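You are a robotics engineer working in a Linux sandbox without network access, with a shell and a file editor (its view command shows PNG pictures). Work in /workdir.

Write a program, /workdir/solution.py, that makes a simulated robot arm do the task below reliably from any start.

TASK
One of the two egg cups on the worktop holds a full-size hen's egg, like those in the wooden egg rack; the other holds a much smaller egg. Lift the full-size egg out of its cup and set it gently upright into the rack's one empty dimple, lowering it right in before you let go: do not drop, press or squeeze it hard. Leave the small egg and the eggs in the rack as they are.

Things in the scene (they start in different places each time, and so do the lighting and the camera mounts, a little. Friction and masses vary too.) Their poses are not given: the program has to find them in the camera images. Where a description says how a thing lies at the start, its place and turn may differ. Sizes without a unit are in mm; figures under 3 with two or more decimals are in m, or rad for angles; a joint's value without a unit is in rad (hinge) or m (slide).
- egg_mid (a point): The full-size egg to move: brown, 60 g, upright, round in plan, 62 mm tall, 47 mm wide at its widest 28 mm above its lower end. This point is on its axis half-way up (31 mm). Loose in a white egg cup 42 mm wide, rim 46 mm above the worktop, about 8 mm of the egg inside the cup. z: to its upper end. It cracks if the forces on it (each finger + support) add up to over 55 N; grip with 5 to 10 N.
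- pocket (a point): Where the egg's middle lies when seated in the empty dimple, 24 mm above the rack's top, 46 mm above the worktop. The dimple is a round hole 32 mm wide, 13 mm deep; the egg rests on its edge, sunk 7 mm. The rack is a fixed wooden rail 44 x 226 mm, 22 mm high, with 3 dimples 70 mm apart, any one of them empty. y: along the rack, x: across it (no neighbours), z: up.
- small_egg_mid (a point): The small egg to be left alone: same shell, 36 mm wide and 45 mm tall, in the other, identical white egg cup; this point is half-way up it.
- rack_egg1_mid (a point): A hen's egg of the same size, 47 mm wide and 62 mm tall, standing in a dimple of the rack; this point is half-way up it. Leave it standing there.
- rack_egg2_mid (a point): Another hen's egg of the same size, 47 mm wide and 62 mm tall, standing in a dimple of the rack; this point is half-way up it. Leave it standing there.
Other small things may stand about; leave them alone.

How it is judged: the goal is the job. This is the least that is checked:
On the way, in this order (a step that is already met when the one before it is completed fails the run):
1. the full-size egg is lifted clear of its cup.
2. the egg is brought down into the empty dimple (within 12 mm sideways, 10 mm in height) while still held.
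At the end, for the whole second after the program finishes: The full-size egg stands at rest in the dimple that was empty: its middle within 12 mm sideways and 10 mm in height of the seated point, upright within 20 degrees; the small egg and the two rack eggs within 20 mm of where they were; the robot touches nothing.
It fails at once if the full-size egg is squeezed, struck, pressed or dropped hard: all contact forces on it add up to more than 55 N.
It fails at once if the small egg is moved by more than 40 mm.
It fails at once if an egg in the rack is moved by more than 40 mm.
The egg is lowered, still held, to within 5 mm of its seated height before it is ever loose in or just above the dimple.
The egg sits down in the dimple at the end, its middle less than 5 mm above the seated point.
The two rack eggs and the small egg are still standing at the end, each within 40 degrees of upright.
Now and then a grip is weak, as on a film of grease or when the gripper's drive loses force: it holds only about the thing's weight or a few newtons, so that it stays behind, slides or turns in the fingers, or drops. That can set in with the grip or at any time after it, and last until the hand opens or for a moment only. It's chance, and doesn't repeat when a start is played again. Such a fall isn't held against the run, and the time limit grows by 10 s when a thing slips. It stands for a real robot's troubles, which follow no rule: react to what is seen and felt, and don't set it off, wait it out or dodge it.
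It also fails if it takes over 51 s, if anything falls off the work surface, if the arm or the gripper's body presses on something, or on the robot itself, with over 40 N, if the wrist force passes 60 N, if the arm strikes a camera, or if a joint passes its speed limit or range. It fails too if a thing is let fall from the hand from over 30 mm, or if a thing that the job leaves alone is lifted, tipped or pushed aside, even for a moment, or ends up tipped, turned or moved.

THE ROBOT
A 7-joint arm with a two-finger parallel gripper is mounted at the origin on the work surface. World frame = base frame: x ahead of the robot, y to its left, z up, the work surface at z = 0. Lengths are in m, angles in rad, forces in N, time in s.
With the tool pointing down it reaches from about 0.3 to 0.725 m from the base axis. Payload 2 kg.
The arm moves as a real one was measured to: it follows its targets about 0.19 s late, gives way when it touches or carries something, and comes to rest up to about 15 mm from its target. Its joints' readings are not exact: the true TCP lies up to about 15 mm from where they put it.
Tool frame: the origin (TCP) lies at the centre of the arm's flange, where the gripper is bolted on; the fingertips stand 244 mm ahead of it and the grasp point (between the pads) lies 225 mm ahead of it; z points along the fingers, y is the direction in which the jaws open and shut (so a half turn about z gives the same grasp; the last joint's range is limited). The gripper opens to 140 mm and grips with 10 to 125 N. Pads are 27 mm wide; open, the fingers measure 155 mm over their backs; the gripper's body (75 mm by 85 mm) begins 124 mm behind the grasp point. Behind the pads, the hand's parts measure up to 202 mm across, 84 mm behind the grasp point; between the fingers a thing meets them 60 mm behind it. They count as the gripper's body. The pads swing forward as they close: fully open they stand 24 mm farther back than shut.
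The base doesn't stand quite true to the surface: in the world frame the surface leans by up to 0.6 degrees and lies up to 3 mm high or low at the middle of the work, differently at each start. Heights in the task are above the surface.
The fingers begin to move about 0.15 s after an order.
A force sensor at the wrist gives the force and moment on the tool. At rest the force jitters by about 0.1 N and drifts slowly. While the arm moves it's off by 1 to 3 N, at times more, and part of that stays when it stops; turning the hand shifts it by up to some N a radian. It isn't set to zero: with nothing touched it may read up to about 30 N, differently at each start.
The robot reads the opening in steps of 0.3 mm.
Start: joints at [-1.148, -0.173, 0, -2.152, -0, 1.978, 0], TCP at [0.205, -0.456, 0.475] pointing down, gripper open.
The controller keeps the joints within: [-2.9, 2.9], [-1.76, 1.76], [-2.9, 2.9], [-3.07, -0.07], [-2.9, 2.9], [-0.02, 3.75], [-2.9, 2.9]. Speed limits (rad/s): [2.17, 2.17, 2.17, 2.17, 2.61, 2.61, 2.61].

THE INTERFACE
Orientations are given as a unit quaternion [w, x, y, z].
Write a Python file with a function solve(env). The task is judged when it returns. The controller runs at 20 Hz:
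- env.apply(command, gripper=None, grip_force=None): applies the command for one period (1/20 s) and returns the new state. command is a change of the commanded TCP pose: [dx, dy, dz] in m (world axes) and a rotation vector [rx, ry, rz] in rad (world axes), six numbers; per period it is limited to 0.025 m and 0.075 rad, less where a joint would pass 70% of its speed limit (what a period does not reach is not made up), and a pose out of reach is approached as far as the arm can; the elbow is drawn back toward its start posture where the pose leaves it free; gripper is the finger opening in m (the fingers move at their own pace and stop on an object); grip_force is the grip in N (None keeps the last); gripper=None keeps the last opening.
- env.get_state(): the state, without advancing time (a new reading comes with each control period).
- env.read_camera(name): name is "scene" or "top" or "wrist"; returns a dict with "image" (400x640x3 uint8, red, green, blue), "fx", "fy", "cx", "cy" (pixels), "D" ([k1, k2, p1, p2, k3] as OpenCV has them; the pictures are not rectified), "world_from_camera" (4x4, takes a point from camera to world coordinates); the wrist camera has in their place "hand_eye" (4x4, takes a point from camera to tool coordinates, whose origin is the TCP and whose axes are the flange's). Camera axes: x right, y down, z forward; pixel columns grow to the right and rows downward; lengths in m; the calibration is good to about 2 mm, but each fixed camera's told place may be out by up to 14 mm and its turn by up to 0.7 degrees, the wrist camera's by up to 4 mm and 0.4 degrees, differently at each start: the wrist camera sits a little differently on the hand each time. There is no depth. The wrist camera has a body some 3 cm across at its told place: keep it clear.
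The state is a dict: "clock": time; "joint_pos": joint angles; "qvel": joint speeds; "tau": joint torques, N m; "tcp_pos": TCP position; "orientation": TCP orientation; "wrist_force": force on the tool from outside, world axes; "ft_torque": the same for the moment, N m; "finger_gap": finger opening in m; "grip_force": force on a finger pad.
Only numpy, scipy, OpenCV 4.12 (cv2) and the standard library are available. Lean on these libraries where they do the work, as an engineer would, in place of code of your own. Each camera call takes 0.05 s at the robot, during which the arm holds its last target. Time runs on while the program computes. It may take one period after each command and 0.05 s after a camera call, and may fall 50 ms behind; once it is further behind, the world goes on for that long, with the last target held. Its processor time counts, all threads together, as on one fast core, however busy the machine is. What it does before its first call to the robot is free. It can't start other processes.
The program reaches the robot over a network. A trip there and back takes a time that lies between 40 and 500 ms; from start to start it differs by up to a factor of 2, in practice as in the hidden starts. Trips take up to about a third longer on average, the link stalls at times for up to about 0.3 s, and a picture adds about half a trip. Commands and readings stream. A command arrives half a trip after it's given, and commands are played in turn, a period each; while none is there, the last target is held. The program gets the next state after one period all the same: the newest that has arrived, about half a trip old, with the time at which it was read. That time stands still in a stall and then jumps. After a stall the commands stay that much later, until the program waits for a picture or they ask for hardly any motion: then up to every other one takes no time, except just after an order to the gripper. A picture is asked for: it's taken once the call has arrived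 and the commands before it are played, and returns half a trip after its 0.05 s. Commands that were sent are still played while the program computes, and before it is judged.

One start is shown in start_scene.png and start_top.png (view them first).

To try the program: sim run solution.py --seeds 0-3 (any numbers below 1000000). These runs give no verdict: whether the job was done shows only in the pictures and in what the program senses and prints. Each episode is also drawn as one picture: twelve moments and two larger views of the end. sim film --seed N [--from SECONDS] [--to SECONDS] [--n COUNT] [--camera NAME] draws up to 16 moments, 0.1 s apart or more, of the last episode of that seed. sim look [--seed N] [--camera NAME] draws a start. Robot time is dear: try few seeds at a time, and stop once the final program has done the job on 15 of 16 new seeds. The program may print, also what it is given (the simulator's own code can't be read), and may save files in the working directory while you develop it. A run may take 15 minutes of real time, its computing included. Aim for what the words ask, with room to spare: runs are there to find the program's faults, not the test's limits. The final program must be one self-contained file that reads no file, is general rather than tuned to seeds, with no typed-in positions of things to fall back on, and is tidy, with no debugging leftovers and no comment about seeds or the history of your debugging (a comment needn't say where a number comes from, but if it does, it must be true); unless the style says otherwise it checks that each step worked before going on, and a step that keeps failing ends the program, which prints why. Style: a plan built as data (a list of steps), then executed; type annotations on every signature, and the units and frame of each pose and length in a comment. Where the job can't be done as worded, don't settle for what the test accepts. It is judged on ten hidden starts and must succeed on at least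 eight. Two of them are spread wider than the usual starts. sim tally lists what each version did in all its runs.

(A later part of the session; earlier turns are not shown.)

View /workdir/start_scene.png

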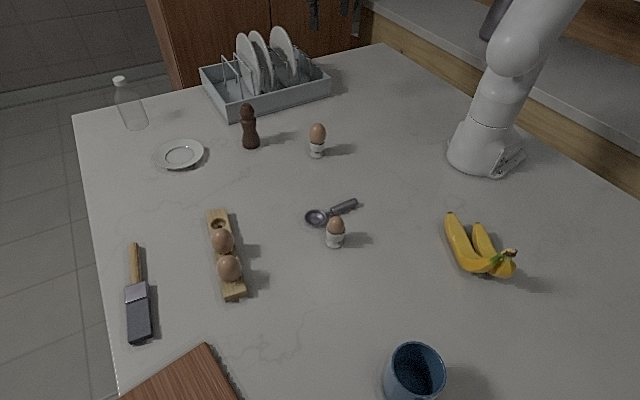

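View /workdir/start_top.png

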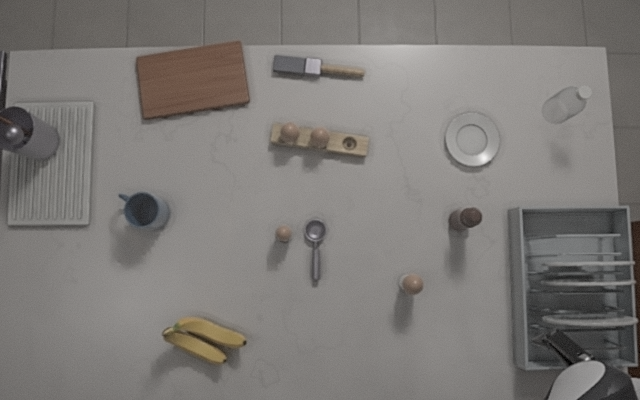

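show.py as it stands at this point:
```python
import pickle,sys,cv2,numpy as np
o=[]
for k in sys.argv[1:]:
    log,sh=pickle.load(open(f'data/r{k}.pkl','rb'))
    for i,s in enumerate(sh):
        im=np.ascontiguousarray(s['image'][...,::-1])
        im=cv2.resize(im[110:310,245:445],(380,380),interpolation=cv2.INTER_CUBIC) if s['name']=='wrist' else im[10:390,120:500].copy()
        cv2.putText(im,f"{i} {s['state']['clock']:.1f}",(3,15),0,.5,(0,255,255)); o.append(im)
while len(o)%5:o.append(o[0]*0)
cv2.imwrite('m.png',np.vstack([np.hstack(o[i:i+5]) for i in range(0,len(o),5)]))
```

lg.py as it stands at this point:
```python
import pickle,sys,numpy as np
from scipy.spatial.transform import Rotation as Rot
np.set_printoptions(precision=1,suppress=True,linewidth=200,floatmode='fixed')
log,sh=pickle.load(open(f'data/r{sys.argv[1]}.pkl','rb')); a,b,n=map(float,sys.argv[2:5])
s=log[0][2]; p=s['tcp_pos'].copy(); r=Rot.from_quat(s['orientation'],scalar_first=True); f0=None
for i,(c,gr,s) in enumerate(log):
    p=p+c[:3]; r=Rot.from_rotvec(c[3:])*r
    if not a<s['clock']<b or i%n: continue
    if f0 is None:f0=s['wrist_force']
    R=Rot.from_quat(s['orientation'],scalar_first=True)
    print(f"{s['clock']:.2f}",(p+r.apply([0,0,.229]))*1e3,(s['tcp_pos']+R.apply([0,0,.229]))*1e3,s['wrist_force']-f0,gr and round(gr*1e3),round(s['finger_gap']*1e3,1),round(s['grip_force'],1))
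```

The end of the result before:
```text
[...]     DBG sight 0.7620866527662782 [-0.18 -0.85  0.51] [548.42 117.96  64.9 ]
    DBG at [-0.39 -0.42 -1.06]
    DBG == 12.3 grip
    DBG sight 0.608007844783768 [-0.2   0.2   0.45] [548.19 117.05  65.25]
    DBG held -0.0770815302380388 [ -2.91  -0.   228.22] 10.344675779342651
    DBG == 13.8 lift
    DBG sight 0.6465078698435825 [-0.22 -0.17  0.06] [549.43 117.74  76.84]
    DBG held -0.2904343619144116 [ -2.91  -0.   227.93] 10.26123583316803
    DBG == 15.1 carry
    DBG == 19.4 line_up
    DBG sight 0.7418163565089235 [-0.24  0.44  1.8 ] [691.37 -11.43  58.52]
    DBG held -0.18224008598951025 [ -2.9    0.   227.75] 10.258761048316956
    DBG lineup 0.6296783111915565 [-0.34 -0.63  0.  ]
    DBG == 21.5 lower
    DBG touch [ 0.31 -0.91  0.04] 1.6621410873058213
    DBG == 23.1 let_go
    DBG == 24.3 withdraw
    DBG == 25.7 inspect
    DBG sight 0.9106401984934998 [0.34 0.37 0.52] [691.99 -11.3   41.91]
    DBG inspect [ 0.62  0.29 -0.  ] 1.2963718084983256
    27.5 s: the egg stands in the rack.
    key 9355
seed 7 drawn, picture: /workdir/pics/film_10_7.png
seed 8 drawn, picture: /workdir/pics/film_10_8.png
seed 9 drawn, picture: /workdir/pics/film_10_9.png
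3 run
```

View /workdir/pics/film_10_7.png

```bash
cd /workdir; python3 show.py 71371; python3 lg.py 71371 11 16.5 3; echo;  python3 lg.py 71371 21 25.5 3; grep -n "class Step:" src.py; sim tally
```

View /workdir/m.png

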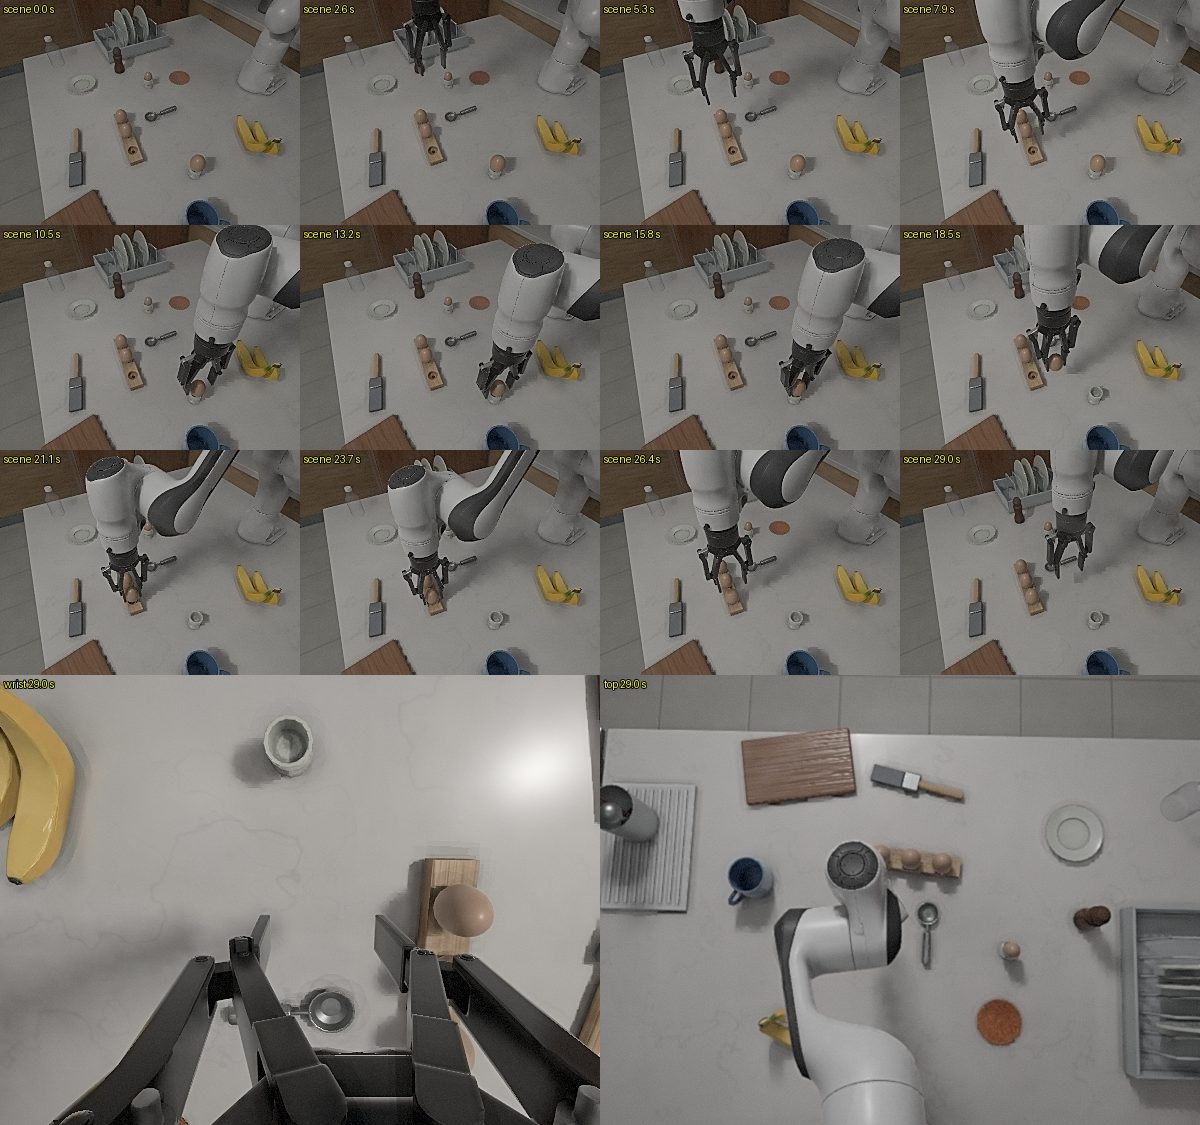

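```text
11.27 [507.8 231.7  76.5] [509.0 233.0  75.1] [0.0 0.0 0.0] None 73.9 0.0
11.37 [510.5 232.2  66.5] [509.1 232.9  75.2] [ 0.2  0.0 -0.3] None 73.9 0.0
11.37 [510.9 232.1  64.9] [509.1 232.9  75.2] [ 0.2  0.0 -0.3] None 73.9 0.0
11.72 [510.9 232.6  64.9] [508.2 230.8  71.9] [ 0.1 -0.5 -0.6] None 73.9 0.0
11.87 [511.1 233.3  65.1] [508.5 230.8  70.2] [-0.4  0.2 -0.4] None 73.9 0.0
12.03 [511.2 233.8  65.7] [508.8 230.6  67.9] [ 0.3  0.2 -0.5] None 73.9 0.0
12.18 [509.0 233.4  68.3] [508.9 230.5  67.1] [ 0.1 -0.1 -0.7] None 73.9 0.0
12.32 [508.0 233.6  69.1] [508.9 230.6  67.1] [ 0.4 -0.0 -0.5] None 73.9 0.0
12.47 [507.7 234.3  69.4] [508.8 230.6  67.0] [ 0.2 -0.1 -0.6] None 73.9 0.0
12.61 [507.5 234.9  69.6] [508.9 230.5  67.0] [ 0.5 -0.1 -0.5] None 73.9 0.0
12.78 [507.3 235.5  69.7] [508.9 230.5  67.0] [ 0.4 -0.1 -0.5] None 73.9 0.0
12.93 [507.2 236.0  69.9] [508.8 230.7  67.0] [ 0.3  0.2 -0.4] None 73.9 0.0
13.06 [507.1 236.4  70.1] [508.6 231.0  67.0] [ 0.2  0.1 -0.2] None 73.9 0.0
13.22 [507.1 236.7  70.3] [508.5 231.3  67.0] [ 0.0  0.1 -0.3] None 73.9 0.0
13.38 [507.1 236.9  70.4] [508.3 231.8  66.9] [ 0.2 -0.3 -0.2] None 73.9 0.0
13.52 [507.8 232.2  68.0] [508.1 232.1  66.9] [ 0.0 -0.1 -0.1] 70 73.9 0.0
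13.68 [508.0 231.8  67.9] [507.9 232.4  66.9] [ 0.3 -0.2 -0.2] 64 73.9 0.0
13.82 [508.0 231.8  67.8] [507.9 232.4  66.9] [ 0.0  0.4 -0.3] 58 73.9 0.0
13.97 [508.0 231.8  67.8] [508.9 230.2  66.9] [ 0.3  0.2 -0.8] 52 68.6 0.0
14.12 [508.0 231.8  67.8] [509.5 228.9  66.9] [ 0.2  0.3 -0.5] 46 62.6 0.0
14.28 [508.0 231.8  67.8] [509.4 229.0  66.9] [ 0.0 -0.1 -0.5] 40 56.6 0.0
14.42 [508.0 231.8  67.8] [509.3 229.2  66.8] [ 0.3  0.0 -0.6] None 51.2 0.0
14.57 [508.0 231.8  67.8] [509.3 229.3  66.8] [-0.1  0.1  0.6] None 45.8 10.3
14.72 [508.0 231.8  67.8] [509.3 229.3  66.8] [-0.0  0.0  0.6] None 45.8 10.3
15.22 [506.4 232.9  69.9] [509.3 229.3  66.8] [ 0.1 -0.1  0.7] None 45.8 10.3
15.38 [503.1 231.5  76.5] [509.3 229.4  66.9] [ 0.1 -0.4  0.5] None 45.8 10.3
15.54 [504.1 232.1  82.9] [509.5 229.5  67.3] [-0.5 -0.2 -1.1] None 45.8 10.2
15.68 [504.7 232.4  85.5] [509.8 229.8  69.7] [ 0.0  0.0 -1.5] None 45.8 10.2
15.84 [504.5 232.4  85.5] [509.9 229.8  74.9] [ 0.1  0.8 -0.5] None 45.8 10.2
15.99 [502.9 231.6  85.0] [510.5 230.1  78.5] [-0.2  0.4 -0.3] None 45.8 10.2
16.13 [502.2 231.3  84.7] [510.5 230.1  78.9] [ 0.0  0.1 -1.2] None 45.8 10.2
16.46 [502.5 231.4  86.6] [510.4 230.1  78.9] [-0.2  0.1 -0.9] None 45.8 10.2

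21.04 [650.4  71.9  63.4] [651.7  69.7  58.8] [0.0 0.0 0.0] None 45.8 10.2
21.19 [652.8  73.3  54.0] [651.7  69.8  58.9] [-0.1 -0.1  0.3] None 45.8 10.2
21.34 [653.5  73.9  50.0] [651.5  70.3  58.5] [-0.1  0.3  0.4] None 45.8 10.2
21.50 [654.0  73.8  50.0] [650.9  71.4  54.9] [-0.4  0.3  0.4] None 45.8 10.2
21.65 [655.1  73.6  51.4] [650.5  71.9  51.6] [ 0.4  0.2 -0.8] None 45.8 10.2
21.80 [653.1  73.3  53.6] [650.4  71.9  51.0] [ 0.4 -0.0  0.0] None 45.8 10.2
21.95 [653.7  73.1  52.4] [650.4  71.9  51.0] [ 0.4  0.3 -0.5] None 45.8 10.2
22.10 [655.3  73.0  49.6] [650.4  71.9  51.0] [ 0.6  0.2 -0.3] None 45.8 10.2
22.25 [656.0  72.8  47.2] [650.4  72.1  50.9] [ 0.5  0.1 -0.3] None 45.8 10.2
22.39 [656.1  72.6  45.4] [650.6  72.2  50.5] [ 0.2 -0.0  0.1] None 45.8 10.2
22.53 [656.0  72.4  43.9] [650.9  72.4  49.0] [ 0.2 -0.0 -0.1] None 45.8 10.2
22.70 [655.7  72.1  42.7] [651.0  72.4  46.6] [ 0.8  0.4 -0.5] None 45.8 10.2
22.85 [655.4  71.9  41.6] [651.2  72.0  45.7] [0.2 0.3 0.4] None 45.8 10.3
23.00 [655.4  71.9  39.9] [651.4  71.6  45.3] [-0.2 -0.6  0.9] None 45.8 10.3
23.14 [655.5  71.9  38.4] [651.5  71.2  44.9] [-0.2 -0.5  1.6] None 45.8 10.3
23.30 [652.0  70.9  44.8] [651.6  70.5  44.3] [-0.3 -1.0  1.5] None 45.8 10.3
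23.44 [651.4  71.0  45.5] [651.6  70.1  44.0] [-0.2 -0.8  0.7] 50 45.8 10.3
23.59 [651.3  71.1  45.6] [651.6  70.1  44.0] [ 0.3 -0.2  0.2] 57 47.7 0.0
23.75 [651.3  71.0  45.6] [651.5  71.3  44.0] [0.6 0.2 0.3] 63 54.4 0.0
23.90 [651.3  71.0  45.6] [651.4  72.1  44.0] [ 0.5  0.2 -0.2] 70 60.7 0.0
24.05 [651.3  71.0  45.6] [651.4  72.2  44.0] [ 0.2 -0.0  0.1] None 67.3 0.0
24.20 [651.3  71.0  45.6] [651.4  72.1  44.0] [ 0.5 -0.2  0.0] None 73.6 0.0
24.34 [651.3  71.0  45.6] [651.4  72.1  43.9] [ 0.2  0.1 -0.0] None 73.9 0.0
24.50 [648.5  69.1  49.2] [651.4  72.2  43.9] [ 0.3  0.0 -0.1] None 73.9 0.0
24.64 [647.2  68.8  61.5] [651.4  71.9  44.0] [-0.1  0.1  0.1] None 73.9 0.0
24.80 [648.8  69.0  81.6] [652.4  71.4  46.8] [ 0.3 -0.1  0.1] None 73.9 0.0
24.95 [649.1  69.1 103.7] [652.4  71.4  58.6] [ 0.5 -0.2  0.1] None 73.9 0.0
25.08 [649.0  69.0 120.8] [653.4  71.8  77.9] [ 0.3 -0.3 -0.8] None 73.9 0.0
25.25 [648.8  69.0 128.4] [654.3  72.2 104.5] [-0.1  0.5  2.5] None 73.9 0.0
25.40 [647.2  68.8 128.6] [654.2  72.3 121.2] [ 0.8 -0.5  1.8] None 73.9 0.0
956:class Step:
version 1, probe.py: 2 runs, on seeds 0-1; peak wrist force 0 N, highest fall 0 mm, largest shift of a thing to be left alone 0 mm
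version 2, probe2.py: 2 runs, on seeds 4-5; peak wrist force 2 N, highest fall 0 mm, largest shift of a thing to be left alone 13 mm
version 3, dev.py: 3 runs, on seeds 4-6; peak wrist force 3 N, highest fall 0 mm, largest shift of a thing to be left alone 3 mm
version 4, dev.py: 3 runs, on seeds 7-9; peak wrist force 3 N, highest fall 0 mm, largest shift of a thing to be left alone 2 mm
The program as it stands hasn't run.
```

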